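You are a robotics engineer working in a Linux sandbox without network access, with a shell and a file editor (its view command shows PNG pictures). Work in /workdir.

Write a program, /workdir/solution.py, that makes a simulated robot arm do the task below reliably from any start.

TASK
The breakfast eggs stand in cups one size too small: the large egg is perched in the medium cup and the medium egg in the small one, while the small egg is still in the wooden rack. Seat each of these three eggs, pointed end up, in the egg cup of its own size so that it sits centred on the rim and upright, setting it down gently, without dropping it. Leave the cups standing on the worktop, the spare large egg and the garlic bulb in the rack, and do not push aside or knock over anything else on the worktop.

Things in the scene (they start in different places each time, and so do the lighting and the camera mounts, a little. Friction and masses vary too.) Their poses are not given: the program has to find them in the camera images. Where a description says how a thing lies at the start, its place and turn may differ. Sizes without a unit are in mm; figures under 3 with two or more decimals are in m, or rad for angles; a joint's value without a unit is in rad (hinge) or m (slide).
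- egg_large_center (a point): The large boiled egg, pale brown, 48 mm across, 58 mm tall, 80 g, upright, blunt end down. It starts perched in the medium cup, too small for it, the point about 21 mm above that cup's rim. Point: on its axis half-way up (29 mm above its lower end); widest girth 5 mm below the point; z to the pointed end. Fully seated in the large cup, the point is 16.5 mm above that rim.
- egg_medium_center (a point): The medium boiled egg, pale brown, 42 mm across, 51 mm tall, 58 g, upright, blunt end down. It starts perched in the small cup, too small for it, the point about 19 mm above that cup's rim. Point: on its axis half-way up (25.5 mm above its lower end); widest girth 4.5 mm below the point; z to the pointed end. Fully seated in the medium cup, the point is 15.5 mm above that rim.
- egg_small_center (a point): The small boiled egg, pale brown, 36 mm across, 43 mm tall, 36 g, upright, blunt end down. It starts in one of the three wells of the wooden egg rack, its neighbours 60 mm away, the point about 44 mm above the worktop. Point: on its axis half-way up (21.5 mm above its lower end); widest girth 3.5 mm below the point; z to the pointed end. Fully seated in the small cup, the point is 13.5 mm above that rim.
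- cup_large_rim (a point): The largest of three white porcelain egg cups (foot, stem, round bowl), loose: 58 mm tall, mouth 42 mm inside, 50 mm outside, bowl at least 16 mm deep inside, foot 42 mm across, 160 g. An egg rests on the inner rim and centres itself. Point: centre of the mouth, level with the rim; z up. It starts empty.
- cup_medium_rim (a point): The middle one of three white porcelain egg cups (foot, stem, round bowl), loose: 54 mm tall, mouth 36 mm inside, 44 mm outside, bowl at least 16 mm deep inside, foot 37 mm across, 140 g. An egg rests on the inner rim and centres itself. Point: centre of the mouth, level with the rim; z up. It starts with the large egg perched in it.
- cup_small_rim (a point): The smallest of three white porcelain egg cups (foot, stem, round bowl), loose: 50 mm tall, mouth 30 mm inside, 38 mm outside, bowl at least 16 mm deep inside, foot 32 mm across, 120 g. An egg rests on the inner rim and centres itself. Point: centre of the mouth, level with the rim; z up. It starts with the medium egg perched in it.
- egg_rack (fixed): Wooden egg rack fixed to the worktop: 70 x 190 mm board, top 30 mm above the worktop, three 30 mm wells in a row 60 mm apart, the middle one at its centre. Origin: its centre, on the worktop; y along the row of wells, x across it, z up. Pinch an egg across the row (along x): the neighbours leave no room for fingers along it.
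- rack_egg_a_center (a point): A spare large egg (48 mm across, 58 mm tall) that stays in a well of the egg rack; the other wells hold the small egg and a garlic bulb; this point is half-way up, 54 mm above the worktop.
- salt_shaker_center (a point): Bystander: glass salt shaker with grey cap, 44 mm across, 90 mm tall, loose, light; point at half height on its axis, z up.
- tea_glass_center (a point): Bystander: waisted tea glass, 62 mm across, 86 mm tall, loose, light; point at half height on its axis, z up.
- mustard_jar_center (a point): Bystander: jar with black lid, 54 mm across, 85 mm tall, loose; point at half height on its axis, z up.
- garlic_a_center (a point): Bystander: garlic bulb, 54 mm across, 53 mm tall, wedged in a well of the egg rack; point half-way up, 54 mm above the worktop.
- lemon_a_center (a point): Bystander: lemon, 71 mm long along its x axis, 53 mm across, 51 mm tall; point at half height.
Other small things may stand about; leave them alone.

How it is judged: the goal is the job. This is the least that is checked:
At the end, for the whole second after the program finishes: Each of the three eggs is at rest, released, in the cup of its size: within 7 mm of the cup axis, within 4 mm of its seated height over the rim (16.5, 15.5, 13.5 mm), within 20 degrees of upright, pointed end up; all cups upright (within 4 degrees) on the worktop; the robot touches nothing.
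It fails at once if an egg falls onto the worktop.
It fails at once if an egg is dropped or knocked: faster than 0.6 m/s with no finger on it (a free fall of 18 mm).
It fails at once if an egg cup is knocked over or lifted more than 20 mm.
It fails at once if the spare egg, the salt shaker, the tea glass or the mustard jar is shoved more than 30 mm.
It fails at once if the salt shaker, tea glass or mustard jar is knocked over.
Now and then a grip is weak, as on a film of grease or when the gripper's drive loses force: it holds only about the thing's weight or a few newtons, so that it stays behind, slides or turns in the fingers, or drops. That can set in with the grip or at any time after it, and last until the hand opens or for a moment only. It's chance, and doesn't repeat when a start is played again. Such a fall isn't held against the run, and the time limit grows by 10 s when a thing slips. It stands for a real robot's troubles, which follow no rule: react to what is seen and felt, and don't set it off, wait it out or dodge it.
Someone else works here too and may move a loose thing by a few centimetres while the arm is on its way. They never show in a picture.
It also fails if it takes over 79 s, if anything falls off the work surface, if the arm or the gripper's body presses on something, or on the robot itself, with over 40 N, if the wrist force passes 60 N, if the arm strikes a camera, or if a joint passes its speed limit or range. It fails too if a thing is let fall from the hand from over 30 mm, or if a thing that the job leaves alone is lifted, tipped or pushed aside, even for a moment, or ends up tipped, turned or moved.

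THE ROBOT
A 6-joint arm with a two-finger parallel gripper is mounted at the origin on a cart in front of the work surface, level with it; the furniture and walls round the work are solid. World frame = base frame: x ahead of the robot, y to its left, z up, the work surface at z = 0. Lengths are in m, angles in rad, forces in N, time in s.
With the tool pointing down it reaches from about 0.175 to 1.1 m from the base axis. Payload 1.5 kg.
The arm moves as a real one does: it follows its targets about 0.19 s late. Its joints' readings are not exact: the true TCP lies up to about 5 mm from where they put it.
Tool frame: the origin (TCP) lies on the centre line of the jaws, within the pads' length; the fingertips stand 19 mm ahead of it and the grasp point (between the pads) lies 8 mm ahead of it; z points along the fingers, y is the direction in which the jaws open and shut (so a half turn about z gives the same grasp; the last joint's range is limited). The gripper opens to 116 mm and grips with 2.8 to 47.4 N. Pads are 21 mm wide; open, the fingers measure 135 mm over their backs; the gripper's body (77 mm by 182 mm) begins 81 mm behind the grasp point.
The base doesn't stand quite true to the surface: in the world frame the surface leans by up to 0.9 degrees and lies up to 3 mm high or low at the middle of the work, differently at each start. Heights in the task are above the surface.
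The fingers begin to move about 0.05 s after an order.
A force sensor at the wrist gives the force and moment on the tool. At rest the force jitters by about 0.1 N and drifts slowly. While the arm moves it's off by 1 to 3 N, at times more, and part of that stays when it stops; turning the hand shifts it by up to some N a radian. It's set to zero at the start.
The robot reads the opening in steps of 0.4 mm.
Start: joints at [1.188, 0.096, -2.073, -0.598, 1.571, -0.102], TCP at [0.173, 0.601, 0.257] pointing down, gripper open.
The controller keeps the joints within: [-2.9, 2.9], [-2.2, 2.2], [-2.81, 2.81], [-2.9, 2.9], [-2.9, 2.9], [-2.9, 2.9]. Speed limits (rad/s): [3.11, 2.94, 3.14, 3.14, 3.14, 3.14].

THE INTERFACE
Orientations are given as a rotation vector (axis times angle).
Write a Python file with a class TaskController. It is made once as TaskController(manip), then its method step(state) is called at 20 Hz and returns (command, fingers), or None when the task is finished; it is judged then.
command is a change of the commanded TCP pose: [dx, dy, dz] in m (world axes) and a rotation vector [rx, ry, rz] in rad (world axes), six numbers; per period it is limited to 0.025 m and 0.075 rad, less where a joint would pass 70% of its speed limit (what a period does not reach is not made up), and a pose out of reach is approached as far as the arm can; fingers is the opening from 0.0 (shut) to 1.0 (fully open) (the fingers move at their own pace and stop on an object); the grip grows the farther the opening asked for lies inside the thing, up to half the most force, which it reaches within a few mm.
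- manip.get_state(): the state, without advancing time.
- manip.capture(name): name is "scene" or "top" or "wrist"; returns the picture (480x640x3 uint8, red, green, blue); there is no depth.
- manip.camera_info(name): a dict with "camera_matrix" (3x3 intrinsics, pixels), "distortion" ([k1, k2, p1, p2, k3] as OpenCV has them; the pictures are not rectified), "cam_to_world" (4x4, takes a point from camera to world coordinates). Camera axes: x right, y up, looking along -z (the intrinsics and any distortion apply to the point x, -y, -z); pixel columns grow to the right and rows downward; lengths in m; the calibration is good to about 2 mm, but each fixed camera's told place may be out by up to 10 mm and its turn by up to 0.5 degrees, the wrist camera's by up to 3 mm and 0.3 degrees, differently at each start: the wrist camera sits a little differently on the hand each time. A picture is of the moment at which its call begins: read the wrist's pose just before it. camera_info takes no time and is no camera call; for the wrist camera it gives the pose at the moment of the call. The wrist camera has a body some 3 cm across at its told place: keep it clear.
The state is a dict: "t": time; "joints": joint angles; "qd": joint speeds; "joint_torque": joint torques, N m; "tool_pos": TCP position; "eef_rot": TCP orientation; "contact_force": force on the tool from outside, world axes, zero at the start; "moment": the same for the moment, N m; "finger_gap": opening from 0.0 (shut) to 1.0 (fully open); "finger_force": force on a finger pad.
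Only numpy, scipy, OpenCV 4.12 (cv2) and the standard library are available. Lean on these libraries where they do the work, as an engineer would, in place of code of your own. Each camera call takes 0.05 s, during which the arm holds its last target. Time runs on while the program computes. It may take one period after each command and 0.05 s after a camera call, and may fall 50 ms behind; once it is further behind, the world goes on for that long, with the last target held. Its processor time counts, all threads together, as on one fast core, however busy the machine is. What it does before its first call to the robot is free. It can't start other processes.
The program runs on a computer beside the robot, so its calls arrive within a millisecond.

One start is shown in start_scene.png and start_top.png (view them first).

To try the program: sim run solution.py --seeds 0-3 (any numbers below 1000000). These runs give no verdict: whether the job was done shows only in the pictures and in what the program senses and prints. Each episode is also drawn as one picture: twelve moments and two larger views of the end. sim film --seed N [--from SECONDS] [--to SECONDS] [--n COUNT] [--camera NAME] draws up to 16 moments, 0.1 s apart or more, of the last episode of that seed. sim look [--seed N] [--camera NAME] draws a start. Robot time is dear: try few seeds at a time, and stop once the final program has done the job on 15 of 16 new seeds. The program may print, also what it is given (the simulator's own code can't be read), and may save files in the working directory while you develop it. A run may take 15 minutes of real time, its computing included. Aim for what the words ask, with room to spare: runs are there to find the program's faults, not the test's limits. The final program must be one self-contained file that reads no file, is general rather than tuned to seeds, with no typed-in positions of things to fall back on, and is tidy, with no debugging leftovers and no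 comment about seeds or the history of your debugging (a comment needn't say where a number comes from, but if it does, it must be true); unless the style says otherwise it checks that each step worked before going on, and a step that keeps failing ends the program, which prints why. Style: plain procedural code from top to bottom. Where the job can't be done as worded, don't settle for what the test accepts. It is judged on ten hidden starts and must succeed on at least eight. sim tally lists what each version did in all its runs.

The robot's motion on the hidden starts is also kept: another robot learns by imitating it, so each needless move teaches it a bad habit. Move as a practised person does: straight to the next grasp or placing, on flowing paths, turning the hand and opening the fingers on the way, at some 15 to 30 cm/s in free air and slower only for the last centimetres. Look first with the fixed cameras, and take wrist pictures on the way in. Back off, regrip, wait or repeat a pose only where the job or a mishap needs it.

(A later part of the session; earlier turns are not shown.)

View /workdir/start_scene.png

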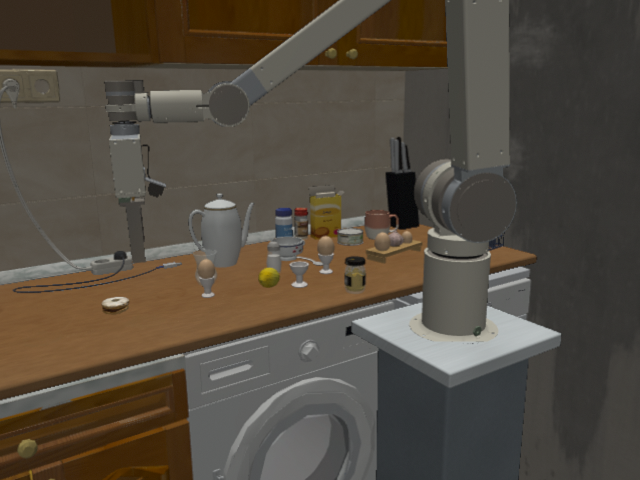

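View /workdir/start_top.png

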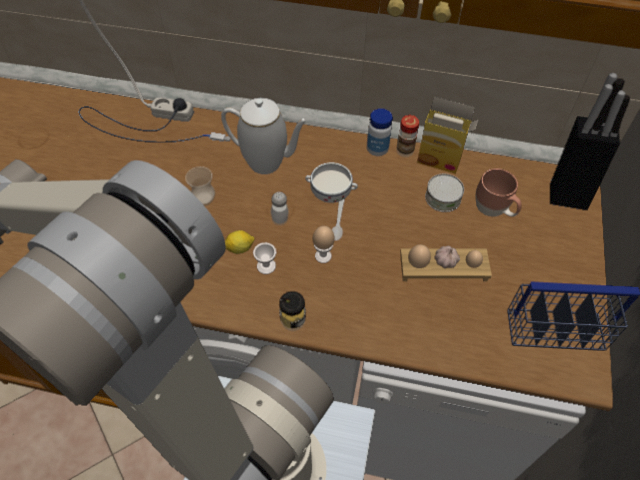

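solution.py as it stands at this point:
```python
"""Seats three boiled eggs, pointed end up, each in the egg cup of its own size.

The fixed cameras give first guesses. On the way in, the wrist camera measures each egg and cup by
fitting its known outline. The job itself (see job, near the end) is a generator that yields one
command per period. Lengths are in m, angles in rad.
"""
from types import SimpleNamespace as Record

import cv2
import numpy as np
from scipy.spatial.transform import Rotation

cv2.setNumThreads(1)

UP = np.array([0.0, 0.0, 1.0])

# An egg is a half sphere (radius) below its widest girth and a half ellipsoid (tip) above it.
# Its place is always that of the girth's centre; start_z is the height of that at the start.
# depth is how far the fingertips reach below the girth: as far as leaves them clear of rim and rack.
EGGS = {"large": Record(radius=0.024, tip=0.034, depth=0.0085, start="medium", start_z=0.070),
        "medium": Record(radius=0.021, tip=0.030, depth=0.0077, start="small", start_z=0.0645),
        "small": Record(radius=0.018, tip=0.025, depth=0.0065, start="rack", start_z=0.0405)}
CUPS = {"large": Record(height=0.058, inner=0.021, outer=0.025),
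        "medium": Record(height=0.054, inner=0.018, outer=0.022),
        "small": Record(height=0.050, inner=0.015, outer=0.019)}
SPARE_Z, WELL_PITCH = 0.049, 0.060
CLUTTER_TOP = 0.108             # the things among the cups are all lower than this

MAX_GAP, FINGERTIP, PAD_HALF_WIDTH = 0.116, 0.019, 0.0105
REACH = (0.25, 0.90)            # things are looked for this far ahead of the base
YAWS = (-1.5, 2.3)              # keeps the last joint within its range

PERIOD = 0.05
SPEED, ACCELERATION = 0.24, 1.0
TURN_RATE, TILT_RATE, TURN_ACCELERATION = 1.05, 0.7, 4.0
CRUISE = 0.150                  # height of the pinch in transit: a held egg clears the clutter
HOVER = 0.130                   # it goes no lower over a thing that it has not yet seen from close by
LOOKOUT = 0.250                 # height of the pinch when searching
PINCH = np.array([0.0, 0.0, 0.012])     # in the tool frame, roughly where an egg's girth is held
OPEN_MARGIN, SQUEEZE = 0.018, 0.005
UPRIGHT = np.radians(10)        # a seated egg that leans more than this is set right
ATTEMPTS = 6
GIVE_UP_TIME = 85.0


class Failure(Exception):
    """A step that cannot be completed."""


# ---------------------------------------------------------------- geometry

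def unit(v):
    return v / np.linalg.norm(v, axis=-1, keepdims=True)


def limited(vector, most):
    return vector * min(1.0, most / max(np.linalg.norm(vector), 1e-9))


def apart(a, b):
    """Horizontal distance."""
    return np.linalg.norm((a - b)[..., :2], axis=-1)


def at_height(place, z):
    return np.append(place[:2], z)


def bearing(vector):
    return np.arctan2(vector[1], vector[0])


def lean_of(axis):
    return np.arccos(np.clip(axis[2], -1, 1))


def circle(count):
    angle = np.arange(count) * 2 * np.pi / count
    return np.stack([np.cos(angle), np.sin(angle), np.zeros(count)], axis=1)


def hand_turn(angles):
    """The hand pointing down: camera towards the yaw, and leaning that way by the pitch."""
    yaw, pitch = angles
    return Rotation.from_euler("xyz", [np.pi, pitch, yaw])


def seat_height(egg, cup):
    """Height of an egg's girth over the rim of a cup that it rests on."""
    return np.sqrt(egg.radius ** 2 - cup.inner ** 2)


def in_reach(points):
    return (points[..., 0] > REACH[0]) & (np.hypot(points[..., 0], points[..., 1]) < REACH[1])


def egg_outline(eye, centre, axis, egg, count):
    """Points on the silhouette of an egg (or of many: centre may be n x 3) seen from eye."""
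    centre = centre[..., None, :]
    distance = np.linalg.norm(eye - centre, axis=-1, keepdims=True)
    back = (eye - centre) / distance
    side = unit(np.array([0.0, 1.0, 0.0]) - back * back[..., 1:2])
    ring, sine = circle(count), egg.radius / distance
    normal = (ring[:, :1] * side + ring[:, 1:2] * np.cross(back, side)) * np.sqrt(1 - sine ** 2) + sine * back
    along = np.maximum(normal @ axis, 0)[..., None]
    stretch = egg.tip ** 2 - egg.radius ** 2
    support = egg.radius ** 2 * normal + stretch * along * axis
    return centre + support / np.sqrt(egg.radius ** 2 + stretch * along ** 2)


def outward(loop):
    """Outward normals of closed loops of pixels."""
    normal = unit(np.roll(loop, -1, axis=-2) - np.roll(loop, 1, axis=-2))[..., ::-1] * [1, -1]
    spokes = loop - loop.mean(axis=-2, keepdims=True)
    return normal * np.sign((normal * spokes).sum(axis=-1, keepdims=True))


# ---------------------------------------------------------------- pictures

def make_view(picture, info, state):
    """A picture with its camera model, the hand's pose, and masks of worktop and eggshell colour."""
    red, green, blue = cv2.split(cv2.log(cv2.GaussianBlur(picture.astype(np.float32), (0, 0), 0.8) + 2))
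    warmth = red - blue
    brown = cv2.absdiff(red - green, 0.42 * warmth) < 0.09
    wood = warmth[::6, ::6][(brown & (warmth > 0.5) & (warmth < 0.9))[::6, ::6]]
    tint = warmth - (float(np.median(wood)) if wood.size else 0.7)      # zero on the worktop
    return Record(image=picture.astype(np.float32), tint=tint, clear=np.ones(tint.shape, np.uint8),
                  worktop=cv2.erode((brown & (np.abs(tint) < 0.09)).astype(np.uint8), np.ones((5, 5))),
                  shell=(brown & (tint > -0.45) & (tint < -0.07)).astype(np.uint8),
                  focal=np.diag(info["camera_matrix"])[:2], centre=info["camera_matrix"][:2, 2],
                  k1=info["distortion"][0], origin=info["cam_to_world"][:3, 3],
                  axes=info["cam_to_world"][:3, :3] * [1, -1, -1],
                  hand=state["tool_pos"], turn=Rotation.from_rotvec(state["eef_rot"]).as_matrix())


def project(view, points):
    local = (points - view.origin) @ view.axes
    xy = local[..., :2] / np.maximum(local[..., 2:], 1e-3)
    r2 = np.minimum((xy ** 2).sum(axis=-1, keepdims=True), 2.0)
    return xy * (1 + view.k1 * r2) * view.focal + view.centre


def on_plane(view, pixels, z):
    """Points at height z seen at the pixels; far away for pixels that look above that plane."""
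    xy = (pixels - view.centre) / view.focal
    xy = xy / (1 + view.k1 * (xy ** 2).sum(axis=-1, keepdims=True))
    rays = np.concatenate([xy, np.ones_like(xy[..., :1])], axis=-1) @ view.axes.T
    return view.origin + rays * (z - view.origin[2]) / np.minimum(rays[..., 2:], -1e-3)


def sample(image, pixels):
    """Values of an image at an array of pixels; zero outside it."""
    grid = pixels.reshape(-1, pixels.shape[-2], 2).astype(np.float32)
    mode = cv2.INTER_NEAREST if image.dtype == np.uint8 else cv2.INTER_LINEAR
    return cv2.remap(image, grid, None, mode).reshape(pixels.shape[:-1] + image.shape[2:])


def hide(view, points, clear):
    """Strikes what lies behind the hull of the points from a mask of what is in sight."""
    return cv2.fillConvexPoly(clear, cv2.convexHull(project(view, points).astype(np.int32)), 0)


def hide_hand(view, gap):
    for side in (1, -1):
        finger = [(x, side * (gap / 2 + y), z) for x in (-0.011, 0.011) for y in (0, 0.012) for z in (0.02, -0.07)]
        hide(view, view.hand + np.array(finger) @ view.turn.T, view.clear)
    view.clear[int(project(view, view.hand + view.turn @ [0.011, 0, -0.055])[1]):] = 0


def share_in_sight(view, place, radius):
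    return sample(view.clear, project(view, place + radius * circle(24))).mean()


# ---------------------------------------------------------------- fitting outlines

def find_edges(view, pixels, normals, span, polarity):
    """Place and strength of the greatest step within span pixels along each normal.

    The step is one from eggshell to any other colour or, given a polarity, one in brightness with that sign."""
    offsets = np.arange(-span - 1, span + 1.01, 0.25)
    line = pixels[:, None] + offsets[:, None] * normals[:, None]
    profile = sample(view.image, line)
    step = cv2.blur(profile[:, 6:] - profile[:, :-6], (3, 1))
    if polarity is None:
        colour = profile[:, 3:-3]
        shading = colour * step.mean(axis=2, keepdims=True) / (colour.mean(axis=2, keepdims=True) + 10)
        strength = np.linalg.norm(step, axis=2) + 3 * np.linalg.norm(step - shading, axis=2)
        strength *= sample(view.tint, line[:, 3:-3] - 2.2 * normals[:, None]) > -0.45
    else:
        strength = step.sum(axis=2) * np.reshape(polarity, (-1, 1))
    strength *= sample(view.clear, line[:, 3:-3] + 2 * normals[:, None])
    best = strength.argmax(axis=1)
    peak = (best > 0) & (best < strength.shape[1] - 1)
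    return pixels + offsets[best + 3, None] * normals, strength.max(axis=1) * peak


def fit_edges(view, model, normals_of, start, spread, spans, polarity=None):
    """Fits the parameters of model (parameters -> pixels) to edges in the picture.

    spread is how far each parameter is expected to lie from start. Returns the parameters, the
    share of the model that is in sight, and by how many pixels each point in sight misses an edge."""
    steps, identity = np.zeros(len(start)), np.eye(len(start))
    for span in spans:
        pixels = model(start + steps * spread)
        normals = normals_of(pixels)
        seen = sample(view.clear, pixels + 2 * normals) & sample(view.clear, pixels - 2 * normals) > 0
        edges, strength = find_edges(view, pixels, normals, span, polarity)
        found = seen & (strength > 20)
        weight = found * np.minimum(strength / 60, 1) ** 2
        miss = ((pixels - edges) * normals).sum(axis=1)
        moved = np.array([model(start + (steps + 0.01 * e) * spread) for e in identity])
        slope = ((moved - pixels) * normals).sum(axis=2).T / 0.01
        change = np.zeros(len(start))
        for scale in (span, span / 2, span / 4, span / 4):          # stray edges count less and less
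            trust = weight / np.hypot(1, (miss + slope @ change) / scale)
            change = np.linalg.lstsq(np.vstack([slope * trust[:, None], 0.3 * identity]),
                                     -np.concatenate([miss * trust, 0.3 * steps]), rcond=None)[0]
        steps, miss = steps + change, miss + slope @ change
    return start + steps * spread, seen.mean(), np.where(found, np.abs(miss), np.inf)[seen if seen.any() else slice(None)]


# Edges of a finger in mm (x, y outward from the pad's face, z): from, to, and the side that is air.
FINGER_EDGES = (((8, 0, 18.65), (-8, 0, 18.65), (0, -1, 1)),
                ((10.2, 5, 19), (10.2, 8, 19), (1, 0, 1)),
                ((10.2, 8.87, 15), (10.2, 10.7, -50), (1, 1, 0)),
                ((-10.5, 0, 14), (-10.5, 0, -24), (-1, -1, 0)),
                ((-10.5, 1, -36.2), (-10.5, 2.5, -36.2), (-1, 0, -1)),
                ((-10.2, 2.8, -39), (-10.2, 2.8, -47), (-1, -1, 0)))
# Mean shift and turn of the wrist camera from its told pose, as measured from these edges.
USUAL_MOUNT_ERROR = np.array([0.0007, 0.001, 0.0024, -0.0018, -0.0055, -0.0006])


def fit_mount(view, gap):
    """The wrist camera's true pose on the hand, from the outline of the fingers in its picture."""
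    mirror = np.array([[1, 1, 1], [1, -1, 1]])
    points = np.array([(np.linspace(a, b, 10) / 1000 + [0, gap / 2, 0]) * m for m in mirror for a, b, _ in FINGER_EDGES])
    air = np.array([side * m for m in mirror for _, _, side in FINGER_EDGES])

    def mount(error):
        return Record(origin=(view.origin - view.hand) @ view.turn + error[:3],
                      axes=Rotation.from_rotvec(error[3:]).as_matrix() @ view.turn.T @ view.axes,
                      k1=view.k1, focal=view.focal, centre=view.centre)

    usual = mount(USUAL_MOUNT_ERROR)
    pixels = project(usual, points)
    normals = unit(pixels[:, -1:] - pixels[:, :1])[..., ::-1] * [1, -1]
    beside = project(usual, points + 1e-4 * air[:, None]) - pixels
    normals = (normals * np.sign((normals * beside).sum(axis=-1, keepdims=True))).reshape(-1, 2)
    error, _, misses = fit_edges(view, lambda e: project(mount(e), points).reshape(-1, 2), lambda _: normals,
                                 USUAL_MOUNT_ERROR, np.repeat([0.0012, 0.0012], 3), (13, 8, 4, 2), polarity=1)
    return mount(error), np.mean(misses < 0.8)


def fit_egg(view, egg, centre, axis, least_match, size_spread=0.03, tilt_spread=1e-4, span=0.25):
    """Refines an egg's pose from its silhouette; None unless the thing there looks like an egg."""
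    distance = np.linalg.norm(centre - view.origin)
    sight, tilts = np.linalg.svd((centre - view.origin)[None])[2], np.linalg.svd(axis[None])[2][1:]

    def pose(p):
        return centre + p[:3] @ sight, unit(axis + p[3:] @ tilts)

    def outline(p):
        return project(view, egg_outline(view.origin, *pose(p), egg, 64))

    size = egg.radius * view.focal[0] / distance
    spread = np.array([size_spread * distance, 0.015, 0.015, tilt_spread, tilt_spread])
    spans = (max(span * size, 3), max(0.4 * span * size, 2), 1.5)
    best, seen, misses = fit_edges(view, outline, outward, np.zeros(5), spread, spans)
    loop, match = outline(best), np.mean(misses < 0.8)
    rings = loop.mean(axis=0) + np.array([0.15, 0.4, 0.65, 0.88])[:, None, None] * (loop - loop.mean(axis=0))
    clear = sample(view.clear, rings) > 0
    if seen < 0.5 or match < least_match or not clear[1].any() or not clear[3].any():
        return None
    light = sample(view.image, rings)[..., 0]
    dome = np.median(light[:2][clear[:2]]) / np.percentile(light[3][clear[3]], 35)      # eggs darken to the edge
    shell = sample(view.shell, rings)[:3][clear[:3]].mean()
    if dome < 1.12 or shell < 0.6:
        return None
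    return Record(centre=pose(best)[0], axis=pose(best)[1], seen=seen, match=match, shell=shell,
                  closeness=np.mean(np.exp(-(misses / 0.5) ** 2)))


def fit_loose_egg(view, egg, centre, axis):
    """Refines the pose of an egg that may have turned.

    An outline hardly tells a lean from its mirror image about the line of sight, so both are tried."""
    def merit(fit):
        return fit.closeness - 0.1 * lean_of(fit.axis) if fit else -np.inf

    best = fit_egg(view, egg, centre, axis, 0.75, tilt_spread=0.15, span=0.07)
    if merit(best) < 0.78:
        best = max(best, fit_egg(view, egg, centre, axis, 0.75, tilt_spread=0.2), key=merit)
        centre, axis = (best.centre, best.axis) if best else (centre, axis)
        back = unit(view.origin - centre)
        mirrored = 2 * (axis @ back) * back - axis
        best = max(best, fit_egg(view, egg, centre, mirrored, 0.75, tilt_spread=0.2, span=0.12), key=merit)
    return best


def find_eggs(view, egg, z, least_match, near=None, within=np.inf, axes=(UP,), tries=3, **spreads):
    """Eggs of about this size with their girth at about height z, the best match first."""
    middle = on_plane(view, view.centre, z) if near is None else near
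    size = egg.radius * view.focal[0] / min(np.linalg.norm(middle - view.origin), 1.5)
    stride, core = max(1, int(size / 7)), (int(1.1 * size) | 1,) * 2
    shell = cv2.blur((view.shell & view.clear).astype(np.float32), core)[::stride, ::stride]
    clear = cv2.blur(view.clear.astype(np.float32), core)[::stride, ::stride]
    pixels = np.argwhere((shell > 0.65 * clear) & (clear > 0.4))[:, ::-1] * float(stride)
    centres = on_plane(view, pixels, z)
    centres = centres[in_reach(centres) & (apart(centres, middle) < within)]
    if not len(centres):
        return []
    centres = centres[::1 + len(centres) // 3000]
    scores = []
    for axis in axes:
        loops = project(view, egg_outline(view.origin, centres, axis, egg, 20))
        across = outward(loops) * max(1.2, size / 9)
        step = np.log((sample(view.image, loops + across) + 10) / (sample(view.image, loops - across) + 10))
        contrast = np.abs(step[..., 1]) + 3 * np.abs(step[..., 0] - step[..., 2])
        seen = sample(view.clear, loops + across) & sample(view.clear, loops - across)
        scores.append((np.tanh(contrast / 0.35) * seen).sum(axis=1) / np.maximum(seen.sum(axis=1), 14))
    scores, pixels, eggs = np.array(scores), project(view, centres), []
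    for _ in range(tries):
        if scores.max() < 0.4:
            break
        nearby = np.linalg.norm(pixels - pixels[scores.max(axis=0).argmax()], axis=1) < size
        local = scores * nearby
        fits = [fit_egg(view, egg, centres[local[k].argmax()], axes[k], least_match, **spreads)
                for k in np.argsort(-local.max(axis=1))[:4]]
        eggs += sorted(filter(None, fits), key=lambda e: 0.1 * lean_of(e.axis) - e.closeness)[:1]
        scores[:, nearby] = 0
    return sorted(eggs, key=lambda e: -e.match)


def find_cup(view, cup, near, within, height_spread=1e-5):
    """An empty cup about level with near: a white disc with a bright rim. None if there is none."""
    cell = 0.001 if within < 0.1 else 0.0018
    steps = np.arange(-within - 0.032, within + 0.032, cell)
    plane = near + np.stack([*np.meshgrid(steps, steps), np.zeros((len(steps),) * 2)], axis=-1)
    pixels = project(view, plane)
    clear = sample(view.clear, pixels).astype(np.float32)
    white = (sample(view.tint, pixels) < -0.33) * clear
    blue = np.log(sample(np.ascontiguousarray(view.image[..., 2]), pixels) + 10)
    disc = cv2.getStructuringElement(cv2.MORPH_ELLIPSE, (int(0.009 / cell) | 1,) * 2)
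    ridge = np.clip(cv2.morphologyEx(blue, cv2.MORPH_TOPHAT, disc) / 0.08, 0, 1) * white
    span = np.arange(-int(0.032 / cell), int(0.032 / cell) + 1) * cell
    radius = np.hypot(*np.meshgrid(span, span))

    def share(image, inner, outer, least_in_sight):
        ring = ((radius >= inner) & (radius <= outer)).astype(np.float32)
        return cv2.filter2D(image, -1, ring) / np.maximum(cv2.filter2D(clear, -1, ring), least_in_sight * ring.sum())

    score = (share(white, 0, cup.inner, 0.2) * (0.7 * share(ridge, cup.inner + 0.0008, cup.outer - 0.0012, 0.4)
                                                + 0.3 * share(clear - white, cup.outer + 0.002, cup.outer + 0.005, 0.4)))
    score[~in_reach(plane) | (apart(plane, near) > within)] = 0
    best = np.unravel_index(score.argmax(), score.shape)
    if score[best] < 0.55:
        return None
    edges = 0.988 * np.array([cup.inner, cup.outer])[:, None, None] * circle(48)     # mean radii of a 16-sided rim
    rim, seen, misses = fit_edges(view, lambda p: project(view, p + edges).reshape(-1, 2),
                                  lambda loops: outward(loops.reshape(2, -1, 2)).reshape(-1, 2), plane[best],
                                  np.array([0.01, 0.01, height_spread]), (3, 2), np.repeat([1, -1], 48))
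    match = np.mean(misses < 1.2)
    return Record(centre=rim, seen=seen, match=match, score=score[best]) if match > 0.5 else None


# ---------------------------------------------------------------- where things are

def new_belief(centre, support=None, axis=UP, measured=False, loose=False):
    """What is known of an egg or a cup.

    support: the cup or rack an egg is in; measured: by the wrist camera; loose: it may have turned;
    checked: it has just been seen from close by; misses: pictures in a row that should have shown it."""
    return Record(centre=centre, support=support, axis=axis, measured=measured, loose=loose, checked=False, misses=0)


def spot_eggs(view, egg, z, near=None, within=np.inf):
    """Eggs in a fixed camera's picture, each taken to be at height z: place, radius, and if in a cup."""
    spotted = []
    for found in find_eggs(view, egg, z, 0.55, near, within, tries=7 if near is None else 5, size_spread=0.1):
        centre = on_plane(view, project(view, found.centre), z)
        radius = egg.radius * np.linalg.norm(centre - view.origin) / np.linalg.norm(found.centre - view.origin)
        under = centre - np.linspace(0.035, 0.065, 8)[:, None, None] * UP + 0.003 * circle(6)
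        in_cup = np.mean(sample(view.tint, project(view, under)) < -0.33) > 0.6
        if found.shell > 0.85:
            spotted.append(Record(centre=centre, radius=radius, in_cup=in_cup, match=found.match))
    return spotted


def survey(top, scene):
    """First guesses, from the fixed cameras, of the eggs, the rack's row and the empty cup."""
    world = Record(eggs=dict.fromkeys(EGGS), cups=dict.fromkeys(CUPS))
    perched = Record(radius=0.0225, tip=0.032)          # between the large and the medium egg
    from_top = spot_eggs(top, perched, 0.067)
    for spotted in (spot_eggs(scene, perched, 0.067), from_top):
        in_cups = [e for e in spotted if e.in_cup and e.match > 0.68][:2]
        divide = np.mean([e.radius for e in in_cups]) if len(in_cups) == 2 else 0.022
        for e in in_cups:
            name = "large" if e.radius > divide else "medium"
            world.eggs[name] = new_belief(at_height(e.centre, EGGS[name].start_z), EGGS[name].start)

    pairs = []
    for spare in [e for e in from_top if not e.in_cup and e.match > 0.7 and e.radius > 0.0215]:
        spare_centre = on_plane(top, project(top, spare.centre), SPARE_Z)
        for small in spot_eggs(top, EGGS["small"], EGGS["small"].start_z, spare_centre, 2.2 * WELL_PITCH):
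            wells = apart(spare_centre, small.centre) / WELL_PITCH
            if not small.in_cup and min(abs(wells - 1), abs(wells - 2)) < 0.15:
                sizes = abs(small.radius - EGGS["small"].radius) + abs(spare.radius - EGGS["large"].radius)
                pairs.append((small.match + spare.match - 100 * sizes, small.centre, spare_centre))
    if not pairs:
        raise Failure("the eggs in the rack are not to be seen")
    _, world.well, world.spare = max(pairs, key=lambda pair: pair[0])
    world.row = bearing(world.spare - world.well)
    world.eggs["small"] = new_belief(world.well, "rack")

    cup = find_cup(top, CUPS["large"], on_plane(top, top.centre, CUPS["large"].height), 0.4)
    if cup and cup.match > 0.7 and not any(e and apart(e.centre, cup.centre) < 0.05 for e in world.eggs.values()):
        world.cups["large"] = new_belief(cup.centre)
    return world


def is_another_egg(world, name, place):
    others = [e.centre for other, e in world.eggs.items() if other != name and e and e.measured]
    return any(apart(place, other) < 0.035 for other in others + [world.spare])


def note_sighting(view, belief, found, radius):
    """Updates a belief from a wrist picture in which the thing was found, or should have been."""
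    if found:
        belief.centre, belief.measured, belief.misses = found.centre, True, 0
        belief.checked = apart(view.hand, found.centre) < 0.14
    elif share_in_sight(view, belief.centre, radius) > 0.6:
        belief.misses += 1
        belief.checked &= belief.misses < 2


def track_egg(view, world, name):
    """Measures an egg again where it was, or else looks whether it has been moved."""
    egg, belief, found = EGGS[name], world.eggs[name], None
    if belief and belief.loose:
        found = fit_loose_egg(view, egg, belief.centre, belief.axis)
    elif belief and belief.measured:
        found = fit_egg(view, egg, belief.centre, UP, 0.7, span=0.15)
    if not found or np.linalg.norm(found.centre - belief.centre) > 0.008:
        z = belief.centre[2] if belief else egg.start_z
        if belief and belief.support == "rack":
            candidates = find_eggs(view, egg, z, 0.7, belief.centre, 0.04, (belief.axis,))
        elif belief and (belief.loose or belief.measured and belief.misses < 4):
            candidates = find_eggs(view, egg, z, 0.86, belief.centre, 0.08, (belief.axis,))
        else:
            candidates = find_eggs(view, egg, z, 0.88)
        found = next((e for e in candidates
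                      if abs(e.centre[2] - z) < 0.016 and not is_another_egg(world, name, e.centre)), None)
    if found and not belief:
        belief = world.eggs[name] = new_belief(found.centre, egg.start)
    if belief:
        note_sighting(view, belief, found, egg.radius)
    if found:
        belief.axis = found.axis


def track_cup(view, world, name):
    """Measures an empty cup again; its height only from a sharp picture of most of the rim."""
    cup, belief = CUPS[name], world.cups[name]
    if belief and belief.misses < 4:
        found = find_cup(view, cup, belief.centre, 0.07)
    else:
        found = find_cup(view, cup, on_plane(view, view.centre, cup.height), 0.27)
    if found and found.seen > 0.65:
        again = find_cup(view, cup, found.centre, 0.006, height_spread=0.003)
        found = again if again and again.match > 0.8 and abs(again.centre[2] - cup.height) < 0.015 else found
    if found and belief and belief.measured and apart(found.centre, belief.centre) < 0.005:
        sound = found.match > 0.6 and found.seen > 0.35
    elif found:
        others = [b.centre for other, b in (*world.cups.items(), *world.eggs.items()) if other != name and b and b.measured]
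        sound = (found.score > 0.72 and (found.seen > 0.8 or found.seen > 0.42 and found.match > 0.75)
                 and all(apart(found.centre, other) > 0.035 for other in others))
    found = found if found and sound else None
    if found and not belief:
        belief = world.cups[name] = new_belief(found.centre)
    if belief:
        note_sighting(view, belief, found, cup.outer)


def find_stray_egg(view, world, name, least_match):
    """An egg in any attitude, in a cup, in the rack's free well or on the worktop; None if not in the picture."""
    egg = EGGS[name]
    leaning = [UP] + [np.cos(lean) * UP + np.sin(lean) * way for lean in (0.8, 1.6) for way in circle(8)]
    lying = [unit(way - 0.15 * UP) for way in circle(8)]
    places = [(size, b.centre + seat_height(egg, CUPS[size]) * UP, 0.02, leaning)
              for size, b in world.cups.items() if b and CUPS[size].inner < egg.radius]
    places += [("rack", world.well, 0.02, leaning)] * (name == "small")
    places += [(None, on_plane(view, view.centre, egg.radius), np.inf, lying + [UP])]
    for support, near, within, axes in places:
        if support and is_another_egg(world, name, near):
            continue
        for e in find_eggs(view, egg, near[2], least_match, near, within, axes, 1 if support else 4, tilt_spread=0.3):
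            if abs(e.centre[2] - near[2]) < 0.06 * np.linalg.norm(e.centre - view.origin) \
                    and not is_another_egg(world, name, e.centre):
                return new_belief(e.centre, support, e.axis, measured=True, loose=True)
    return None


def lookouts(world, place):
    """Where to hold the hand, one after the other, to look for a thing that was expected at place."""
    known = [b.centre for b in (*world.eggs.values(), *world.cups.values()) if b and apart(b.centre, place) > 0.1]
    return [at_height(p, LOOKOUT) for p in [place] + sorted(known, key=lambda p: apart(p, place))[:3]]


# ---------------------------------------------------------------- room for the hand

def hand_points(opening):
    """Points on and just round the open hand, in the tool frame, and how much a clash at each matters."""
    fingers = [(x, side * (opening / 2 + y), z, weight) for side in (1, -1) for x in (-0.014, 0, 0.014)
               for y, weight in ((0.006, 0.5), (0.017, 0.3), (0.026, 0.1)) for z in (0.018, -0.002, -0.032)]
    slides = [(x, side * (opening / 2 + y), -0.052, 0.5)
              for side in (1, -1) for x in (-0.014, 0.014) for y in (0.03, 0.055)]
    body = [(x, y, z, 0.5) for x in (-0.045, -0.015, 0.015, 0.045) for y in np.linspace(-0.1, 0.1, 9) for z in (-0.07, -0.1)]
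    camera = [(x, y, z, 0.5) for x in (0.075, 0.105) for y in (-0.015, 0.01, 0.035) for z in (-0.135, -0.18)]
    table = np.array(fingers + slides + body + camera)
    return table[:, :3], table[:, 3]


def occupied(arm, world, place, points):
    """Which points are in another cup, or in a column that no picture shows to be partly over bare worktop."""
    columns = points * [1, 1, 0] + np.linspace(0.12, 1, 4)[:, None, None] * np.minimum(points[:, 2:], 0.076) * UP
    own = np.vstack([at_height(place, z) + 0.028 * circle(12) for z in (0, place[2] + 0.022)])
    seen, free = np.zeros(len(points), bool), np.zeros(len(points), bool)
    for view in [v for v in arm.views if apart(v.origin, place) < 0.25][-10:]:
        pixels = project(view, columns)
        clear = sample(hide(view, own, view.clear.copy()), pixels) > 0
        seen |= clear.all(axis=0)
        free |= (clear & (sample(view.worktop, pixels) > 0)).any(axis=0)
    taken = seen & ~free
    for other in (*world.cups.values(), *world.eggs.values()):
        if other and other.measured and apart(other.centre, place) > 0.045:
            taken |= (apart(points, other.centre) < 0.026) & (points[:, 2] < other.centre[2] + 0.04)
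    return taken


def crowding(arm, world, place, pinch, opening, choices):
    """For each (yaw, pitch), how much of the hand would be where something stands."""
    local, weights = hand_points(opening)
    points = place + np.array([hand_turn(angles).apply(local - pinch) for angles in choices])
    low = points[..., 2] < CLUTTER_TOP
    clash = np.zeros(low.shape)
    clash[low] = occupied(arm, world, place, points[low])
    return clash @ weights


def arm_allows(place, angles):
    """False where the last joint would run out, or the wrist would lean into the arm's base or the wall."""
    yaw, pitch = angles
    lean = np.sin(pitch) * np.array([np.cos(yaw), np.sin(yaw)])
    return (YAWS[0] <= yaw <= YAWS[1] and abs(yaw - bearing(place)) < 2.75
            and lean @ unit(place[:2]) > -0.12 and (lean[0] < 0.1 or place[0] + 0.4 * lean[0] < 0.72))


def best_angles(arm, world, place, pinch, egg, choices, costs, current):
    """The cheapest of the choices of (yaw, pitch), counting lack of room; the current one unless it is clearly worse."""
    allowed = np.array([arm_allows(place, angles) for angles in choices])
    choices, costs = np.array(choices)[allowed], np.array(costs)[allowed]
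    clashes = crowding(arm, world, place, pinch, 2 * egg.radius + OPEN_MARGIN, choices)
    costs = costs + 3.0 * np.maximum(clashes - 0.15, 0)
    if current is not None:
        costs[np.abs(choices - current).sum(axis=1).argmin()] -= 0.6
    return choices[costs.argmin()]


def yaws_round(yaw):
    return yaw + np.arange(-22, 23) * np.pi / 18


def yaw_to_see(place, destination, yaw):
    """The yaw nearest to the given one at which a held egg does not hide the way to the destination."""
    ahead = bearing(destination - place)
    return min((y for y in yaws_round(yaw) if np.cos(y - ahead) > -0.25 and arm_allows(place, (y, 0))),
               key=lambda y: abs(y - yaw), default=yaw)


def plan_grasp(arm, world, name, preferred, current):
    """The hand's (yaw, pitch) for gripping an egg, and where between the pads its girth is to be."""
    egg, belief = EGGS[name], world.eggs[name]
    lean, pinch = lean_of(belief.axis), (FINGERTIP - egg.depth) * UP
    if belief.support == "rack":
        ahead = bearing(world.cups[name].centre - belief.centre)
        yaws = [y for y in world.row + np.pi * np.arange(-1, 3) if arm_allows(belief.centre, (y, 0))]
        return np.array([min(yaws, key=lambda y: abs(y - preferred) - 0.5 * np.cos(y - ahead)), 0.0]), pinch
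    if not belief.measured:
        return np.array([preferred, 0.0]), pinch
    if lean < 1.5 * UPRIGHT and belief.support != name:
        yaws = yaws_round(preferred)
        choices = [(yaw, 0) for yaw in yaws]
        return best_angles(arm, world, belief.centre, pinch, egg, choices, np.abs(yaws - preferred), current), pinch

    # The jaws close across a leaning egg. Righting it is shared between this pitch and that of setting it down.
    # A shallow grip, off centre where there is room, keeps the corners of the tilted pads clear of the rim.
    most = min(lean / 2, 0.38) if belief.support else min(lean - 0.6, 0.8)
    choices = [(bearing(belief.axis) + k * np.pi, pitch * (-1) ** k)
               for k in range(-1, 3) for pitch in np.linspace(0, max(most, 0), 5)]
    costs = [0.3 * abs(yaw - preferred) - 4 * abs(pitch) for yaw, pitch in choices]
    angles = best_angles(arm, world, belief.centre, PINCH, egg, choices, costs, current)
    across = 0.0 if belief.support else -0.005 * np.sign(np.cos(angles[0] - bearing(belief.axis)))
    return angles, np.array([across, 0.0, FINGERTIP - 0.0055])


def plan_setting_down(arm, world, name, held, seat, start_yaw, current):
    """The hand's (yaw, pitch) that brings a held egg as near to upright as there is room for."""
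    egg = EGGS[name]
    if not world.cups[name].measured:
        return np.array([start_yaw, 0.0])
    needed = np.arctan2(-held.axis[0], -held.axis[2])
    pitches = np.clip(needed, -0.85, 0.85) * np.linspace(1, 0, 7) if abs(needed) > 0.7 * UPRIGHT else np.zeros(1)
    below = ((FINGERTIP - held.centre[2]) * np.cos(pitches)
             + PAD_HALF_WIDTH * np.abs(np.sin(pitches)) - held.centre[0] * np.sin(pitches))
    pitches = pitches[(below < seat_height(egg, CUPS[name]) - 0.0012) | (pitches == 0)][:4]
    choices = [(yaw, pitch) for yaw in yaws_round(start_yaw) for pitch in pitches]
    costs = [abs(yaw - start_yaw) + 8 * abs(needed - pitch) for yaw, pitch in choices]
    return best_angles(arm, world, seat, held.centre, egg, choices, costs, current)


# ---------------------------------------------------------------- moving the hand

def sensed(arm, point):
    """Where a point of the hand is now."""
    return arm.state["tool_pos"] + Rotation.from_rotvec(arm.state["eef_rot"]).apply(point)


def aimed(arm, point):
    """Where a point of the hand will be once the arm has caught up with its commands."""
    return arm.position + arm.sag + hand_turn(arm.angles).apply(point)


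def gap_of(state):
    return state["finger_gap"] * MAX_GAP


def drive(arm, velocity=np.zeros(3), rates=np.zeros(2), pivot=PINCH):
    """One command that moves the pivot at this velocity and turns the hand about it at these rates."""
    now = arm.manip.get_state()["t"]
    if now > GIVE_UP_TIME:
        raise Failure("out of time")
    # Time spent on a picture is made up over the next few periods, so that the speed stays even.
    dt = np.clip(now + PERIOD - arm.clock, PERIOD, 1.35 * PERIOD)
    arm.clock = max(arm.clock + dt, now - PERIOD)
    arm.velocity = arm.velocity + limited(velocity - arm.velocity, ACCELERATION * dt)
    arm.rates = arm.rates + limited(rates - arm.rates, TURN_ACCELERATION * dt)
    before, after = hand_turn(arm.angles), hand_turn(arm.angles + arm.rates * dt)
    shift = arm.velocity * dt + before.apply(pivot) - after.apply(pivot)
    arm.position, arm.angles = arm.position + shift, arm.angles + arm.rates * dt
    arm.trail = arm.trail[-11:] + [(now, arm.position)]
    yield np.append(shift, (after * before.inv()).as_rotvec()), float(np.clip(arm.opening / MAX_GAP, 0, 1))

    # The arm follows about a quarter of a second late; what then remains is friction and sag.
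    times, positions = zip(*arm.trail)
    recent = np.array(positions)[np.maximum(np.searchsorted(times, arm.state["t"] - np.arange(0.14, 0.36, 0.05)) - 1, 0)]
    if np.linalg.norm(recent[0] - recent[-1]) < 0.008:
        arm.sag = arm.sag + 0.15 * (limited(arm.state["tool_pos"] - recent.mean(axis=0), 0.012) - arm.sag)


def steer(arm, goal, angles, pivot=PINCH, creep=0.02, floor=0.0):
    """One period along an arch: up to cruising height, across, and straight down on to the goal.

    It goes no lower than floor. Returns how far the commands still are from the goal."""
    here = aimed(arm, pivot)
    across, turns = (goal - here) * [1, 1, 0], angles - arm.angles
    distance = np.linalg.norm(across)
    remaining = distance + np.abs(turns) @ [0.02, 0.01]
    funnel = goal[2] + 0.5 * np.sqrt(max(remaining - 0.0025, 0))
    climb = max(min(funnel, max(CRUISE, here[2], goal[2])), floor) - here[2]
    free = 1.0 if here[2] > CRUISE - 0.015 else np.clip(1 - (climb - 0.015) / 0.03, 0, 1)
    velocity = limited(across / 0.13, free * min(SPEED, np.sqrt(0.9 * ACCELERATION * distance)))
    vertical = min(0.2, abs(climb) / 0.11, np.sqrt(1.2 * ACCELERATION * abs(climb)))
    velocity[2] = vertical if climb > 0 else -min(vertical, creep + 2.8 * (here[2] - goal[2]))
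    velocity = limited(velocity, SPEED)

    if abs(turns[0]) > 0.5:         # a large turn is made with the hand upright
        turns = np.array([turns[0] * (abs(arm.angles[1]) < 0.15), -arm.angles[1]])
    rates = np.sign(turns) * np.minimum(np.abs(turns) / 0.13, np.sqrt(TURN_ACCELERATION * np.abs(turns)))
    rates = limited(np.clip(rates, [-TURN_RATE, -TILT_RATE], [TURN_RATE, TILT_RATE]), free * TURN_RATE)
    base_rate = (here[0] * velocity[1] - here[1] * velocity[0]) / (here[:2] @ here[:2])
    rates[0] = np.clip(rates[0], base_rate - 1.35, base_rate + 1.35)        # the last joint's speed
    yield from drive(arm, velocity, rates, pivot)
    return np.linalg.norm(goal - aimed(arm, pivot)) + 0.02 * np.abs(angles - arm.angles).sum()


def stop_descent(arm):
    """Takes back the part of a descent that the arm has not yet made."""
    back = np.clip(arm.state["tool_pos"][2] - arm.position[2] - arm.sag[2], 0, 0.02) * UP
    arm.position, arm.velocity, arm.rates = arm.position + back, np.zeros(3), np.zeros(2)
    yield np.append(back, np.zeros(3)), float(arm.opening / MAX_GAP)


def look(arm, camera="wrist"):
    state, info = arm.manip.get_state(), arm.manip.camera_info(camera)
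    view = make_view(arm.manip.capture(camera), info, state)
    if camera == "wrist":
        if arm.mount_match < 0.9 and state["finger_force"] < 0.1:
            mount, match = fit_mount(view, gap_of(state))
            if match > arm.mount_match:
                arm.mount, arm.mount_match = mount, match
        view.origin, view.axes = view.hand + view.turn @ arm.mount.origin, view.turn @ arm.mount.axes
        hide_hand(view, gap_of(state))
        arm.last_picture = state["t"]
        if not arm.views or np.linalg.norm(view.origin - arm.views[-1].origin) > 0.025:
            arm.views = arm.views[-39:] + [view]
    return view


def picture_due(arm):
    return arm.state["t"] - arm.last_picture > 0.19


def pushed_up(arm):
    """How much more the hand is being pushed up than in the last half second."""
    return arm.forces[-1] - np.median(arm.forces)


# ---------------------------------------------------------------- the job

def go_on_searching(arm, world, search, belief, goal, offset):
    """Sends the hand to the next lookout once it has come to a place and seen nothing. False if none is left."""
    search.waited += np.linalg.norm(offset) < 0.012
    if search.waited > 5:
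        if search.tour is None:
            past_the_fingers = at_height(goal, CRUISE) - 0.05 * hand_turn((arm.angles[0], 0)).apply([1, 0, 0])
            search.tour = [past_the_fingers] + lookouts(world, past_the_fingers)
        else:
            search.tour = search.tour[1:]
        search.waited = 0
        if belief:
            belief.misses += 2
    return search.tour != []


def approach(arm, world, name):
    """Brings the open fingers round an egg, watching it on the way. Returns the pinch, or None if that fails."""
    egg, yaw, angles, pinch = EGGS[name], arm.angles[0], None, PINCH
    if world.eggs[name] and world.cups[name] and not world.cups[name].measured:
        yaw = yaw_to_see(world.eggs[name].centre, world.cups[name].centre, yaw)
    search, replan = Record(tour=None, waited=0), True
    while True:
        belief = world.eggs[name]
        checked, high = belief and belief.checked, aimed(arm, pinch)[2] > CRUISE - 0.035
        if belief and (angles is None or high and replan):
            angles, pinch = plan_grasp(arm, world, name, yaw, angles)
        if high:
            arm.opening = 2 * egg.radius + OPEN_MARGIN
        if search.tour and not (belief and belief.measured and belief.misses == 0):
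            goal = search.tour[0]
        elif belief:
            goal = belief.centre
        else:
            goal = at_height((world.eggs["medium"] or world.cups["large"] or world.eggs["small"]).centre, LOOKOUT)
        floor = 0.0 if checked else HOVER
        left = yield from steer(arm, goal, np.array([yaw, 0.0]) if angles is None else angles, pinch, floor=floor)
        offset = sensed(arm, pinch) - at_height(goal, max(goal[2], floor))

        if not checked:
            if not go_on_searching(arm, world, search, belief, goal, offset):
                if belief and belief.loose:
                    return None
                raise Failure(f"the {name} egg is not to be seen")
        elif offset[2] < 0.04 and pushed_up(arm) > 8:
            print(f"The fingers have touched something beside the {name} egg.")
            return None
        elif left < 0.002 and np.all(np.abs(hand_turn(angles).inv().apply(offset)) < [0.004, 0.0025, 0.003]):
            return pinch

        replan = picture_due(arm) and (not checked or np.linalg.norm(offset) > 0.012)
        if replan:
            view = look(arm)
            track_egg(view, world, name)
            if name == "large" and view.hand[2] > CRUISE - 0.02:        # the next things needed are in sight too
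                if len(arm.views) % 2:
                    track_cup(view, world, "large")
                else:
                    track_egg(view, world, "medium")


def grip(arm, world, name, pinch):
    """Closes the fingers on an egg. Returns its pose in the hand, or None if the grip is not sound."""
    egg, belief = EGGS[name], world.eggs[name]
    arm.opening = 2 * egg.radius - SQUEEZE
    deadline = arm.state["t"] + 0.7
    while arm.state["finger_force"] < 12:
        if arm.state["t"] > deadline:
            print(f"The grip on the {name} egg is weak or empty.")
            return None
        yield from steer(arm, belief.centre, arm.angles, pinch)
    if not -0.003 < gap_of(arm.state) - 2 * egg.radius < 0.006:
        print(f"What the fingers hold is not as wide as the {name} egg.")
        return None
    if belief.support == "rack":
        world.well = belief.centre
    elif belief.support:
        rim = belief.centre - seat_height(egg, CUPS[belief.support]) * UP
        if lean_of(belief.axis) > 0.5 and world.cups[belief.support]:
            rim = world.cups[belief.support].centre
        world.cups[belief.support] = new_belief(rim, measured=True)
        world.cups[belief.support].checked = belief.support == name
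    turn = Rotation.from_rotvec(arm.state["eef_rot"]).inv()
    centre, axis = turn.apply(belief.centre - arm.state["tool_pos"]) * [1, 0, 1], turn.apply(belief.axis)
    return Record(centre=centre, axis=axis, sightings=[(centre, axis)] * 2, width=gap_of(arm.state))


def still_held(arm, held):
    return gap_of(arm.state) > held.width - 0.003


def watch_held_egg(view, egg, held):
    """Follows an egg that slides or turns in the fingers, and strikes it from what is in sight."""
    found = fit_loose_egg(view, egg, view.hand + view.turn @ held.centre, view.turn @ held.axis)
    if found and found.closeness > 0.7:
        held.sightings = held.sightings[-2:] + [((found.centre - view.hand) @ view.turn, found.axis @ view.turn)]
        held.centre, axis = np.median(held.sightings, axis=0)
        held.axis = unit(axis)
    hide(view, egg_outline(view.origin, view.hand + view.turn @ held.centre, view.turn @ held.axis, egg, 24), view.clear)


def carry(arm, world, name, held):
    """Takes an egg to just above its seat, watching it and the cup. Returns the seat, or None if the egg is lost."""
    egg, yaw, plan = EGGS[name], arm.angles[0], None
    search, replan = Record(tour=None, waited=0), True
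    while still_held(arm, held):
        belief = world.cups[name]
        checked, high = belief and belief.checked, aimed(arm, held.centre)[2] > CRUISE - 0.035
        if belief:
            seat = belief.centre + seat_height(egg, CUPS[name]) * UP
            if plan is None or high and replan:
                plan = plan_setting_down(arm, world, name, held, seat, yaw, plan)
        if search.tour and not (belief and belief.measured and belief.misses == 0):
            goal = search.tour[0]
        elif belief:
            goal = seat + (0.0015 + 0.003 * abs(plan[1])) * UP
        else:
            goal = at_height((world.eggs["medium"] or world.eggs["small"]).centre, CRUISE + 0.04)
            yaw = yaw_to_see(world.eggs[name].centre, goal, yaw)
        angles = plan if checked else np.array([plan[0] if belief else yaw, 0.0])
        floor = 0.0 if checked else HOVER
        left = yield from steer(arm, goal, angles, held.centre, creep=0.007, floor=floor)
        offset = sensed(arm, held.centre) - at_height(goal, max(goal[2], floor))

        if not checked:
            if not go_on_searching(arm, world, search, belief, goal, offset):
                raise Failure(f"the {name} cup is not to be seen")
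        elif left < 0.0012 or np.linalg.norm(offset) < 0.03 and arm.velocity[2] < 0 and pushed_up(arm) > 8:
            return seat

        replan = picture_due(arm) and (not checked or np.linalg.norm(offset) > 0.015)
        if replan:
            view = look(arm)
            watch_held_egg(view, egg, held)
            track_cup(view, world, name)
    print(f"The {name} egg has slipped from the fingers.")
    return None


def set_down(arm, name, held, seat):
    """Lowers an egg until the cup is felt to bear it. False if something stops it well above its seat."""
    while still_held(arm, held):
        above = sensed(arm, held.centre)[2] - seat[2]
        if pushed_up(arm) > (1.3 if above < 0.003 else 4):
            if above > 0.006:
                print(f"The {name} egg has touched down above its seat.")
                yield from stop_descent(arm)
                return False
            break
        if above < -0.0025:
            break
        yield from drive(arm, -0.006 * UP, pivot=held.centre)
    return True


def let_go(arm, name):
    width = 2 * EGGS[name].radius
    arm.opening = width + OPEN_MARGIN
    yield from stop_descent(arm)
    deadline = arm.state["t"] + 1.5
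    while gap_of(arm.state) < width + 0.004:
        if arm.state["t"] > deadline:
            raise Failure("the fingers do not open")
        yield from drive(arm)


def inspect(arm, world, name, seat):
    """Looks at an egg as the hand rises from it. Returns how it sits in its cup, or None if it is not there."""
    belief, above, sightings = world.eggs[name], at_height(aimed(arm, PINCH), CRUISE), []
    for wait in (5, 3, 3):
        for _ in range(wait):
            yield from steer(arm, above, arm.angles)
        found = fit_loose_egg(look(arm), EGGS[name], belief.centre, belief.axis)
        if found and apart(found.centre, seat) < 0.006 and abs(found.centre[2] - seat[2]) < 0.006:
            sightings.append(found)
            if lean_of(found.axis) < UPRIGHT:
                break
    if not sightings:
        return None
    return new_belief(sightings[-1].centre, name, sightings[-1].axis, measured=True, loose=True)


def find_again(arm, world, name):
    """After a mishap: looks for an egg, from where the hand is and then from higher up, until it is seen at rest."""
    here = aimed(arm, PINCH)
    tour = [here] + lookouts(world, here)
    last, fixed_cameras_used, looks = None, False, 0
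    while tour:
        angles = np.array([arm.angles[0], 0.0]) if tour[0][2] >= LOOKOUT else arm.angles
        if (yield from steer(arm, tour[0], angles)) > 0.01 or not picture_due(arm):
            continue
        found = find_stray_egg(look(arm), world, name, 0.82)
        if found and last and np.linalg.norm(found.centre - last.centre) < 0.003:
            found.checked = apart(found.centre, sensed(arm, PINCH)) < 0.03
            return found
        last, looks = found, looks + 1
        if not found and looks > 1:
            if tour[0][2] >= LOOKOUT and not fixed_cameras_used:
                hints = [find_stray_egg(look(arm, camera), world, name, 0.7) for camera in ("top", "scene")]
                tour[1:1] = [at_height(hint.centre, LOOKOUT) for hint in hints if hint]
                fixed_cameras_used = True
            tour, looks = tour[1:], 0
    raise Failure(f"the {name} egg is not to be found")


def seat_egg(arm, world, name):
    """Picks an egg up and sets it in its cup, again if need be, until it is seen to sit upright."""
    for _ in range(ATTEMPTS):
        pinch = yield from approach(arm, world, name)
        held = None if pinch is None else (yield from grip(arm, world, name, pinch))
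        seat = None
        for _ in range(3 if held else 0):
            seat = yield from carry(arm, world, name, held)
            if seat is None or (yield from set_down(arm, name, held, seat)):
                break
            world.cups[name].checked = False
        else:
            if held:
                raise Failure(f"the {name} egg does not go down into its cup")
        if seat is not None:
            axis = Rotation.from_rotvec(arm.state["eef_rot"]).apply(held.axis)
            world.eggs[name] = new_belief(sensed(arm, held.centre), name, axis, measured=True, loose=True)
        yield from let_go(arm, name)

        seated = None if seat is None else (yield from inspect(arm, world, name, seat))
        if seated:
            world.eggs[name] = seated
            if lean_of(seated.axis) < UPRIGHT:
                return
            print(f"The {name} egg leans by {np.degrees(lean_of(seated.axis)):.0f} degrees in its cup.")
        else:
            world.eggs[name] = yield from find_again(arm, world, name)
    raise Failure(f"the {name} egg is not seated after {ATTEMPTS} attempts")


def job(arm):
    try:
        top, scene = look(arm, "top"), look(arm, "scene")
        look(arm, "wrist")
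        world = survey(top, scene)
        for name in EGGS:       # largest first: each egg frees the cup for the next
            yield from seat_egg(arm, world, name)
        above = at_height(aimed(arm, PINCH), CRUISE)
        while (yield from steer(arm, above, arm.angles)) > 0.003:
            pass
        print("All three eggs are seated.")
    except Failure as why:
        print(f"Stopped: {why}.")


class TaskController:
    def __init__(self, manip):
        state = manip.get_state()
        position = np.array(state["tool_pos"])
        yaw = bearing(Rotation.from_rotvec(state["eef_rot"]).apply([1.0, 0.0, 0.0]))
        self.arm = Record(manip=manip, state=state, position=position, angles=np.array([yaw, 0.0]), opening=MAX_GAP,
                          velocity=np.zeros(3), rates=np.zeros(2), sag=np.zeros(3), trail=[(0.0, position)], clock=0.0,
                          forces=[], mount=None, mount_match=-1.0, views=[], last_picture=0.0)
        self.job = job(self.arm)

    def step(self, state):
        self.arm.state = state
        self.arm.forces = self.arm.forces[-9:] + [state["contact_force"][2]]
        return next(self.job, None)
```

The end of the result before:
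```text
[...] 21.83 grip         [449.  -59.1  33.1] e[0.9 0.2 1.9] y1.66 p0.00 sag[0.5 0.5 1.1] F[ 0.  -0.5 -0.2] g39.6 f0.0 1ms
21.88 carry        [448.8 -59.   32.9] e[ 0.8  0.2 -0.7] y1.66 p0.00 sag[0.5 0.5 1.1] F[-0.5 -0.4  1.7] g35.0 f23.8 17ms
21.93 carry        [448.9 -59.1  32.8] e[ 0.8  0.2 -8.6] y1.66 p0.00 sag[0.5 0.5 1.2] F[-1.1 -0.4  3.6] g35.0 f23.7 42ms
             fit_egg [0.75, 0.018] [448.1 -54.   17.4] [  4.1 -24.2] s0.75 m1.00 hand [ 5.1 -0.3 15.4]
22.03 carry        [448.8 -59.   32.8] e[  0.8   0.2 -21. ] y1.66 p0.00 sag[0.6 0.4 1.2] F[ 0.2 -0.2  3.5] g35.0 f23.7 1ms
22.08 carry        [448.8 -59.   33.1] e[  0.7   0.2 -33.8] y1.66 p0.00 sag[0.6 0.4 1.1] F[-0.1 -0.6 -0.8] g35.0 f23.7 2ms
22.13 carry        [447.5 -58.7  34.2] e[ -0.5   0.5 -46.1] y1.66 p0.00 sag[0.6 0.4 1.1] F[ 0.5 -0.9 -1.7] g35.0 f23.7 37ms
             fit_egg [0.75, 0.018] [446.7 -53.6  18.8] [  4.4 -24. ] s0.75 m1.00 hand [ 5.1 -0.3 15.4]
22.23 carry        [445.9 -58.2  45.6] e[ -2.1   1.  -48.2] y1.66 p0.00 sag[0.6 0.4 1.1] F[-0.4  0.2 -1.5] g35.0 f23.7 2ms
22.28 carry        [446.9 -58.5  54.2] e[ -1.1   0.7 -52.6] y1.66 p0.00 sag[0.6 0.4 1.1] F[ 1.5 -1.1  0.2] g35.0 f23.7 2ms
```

```bash
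cd /workdir && python3 - <<'E'
s=open('solution.py').read()
def rep(a,b):
    global s
    assert s.count(a)==1,a
    s=s.replace(a,b)
rep('''    return gap_of(arm.state) > held.width - 0.003
''','''    return arm.state["finger_force"] > 1 or gap_of(arm.state) > held.width - 0.003
''')
rep('''        held.axis = unit(axis)
''','''        held.axis = unit(axis)
        held.centre[2] = max(held.centre[2], held.sightings[-1][0][2])      # a slide counts at once
''')
rep('''        if pushed_up(arm) > (1.3 if above < 0.003 else 4):
            if above > 0.006:
                print(f"The {name} egg has touched down above its seat.")
                yield from stop_descent(arm)
                return False
            break
        if above < -0.0025:
            break
        yield from drive(arm, -0.006 * UP, pivot=held.centre)
    return True
''','''        borne = pushed_up(arm) > (1.3 if above < 0.003 else 4)
        if borne and above > 0.006:
            yield from stop_descent(arm)
            watch_held_egg(look(arm), EGGS[name], held)         # it may have slid down in the fingers
            return sensed(arm, held.centre)[2] - seat[2] < 0.004
        if borne or above < -0.0025:
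            break
        yield from drive(arm, -0.006 * UP, pivot=held.centre)
    return True


def deliver(arm, world, name, held):
    """Carries an egg to its cup and lowers it on to the rim. Returns the seat, or None if the egg is lost."""
    for _ in range(3):
        seat = yield from carry(arm, world, name, held)
        if seat is None or (yield from set_down(arm, name, held, seat)):
            return seat
        print(f"The {name} egg has touched down above its seat.")
        world.cups[name].checked = False
    raise Failure(f"the {name} egg does not go down into its cup")
''')
rep('''        seat = None
        for _ in range(3 if held else 0):
            seat = yield from carry(arm, world, name, held)
            if seat is None or (yield from set_down(arm, name, held, seat)):
                break
            world.cups[name].checked = False
        else:
            if held:
                raise Failure(f"the {name} egg does not go down into its cup")
''','''        seat = None if held is None else (yield from deliver(arm, world, name, held))
''')
rep("GIVE_UP_TIME = 85.0\n","GIVE_UP_TIME = 85.0             # within the time limit as it stands after one slip\n")
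open('solution.py','w').write(s)
E
time sim look --seed 200 --camera top; python3 -c "
import cv2,glob
for f in glob.glob('pics/look*'): print(f,cv2.imread(f).shape)"; cat dev/tcup.py; awk 'length>120' solution.py
```

```text
picture: /workdir/pics/look_50.png
pics/look_22.png (480, 640, 3)
pics/look_18.png (480, 640, 3)
pics/look_12.png (480, 640, 3)
pics/look_5.png (480, 640, 3)
pics/look_10.png (480, 640, 3)
pics/look_8.png (480, 640, 3)
pics/look_9.png (480, 640, 3)
pics/look_4.png (480, 640, 3)
pics/look_21.png (480, 640, 3)
pics/look_17.png (480, 640, 3)
pics/look_3.png (480, 640, 3)
pics/look_6.png (480, 640, 3)
pics/look_7.png (480, 640, 3)
pics/look_14.png (480, 640, 3)
pics/look_16.png (480, 640, 3)
pics/look_25.png (480, 640, 3)
pics/look_13.png (480, 640, 3)
pics/look_11.png (480, 640, 3)
pics/look_19.png (480, 640, 3)
pics/look_20.png (480, 640, 3)
pics/look_50.png (480, 640, 3)
pics/look_15.png (480, 640, 3)
pics/look_1.png (480, 640, 3)
pics/look_23.png (480, 640, 3)
pics/look_2.png (480, 640, 3)
pics/look_24.png (480, 640, 3)
import sys,time,os;sys.path.insert(0,'dev');sys.path.insert(0,'.')
from ld import *
from solution import *
np.set_printoptions(precision=2,suppress=True,linewidth=170)
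def views(P):
    c,s,i,im=[p for p in P if p[0]=='wrist'][0];mount,_=fit_mount(make_view(im,i,s),gap_of(s))
    for c,s,i,im in P:
        v=make_view(im,i,s)
        if c=='wrist': v.origin,v.axes=v.hand+v.turn@mount.origin,v.turn@mount.axes;hide_hand(v,gap_of(s))
        yield c,s,v
if __name__=='__main__':
  for key in sorted(d[1:] for d in os.listdir('data') if d[0]=='r' and d[1].isdigit()):
    L=run(key);tr=[r['centre'] for t,n,a,r in L['calls'] if n=='find_cup' and r and t<7.5 and r['match']>.7]
    T=[];F=[];miss=0
    for c,s,v in views(L['pics']):
        if c=='scene' or s['t']>14 or s['finger_force']>1: continue
        f=find_cup(v,CUPS['large'],on_plane(v,v.centre,.058),.27 if c=='wrist' else .4)
        if f and tr and apart(f.centre,tr[-1])<.04: T.append((f.score,f.match,f.seen))
        elif f: F.append((c,round(s['t'],1),(f.centre[:2]*1e3).round().tolist(),round(float(f.score),2),round(float(f.match),2),round(float(f.seen),2)))
        elif tr and s['t']<3.5 and c=='wrist' and share_in_sight(v,tr[-1],.025)>.7: miss+=1
    print(key,'true',len(T),np.percentile(T,[0,50],axis=0).ravel() if T else '','miss',miss,F)
    try:
        V=[v for c,s,v in views(L['pics'][:3])];t=time.process_time();w=survey(V[0],V[1]);print('    survey',round(time.process_time()-t,2),[None if e is None else (e.centre[:2]*1e3).round() for e in list(w.eggs.values())+[w.cups['large']]],round(w.row,2))
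    except Failure as e: print('    FAIL',e)
    return start + steps * spread, seen.mean(), np.where(found, np.abs(miss), np.inf)[seen if seen.any() else slice(None)]
    points = np.array([(np.linspace(a, b, 10) / 1000 + [0, gap / 2, 0]) * m for m in mirror for a, b, _ in FINGER_EDGES])
                                                + 0.3 * share(clear - white, cup.outer + 0.002, cup.outer + 0.005, 0.4)))
        others = [b.centre for other, b in (*world.cups.items(), *world.eggs.items()) if other != name and b and b.measured]
    body = [(x, y, z, 0.5) for x in (-0.045, -0.015, 0.015, 0.045) for y in np.linspace(-0.1, 0.1, 9) for z in (-0.07, -0.1)]
    """The cheapest of the choices of (yaw, pitch), counting lack of room; the current one unless it is clearly worse."""
    recent = np.array(positions)[np.maximum(np.searchsorted(times, arm.state["t"] - np.arange(0.14, 0.36, 0.05)) - 1, 0)]
    hide(view, egg_outline(view.origin, view.hand + view.turn @ held.centre, view.turn @ held.axis, egg, 24), view.clear)

real	0m3.641s
user	0m0.031s
sys	0m0.014s
```

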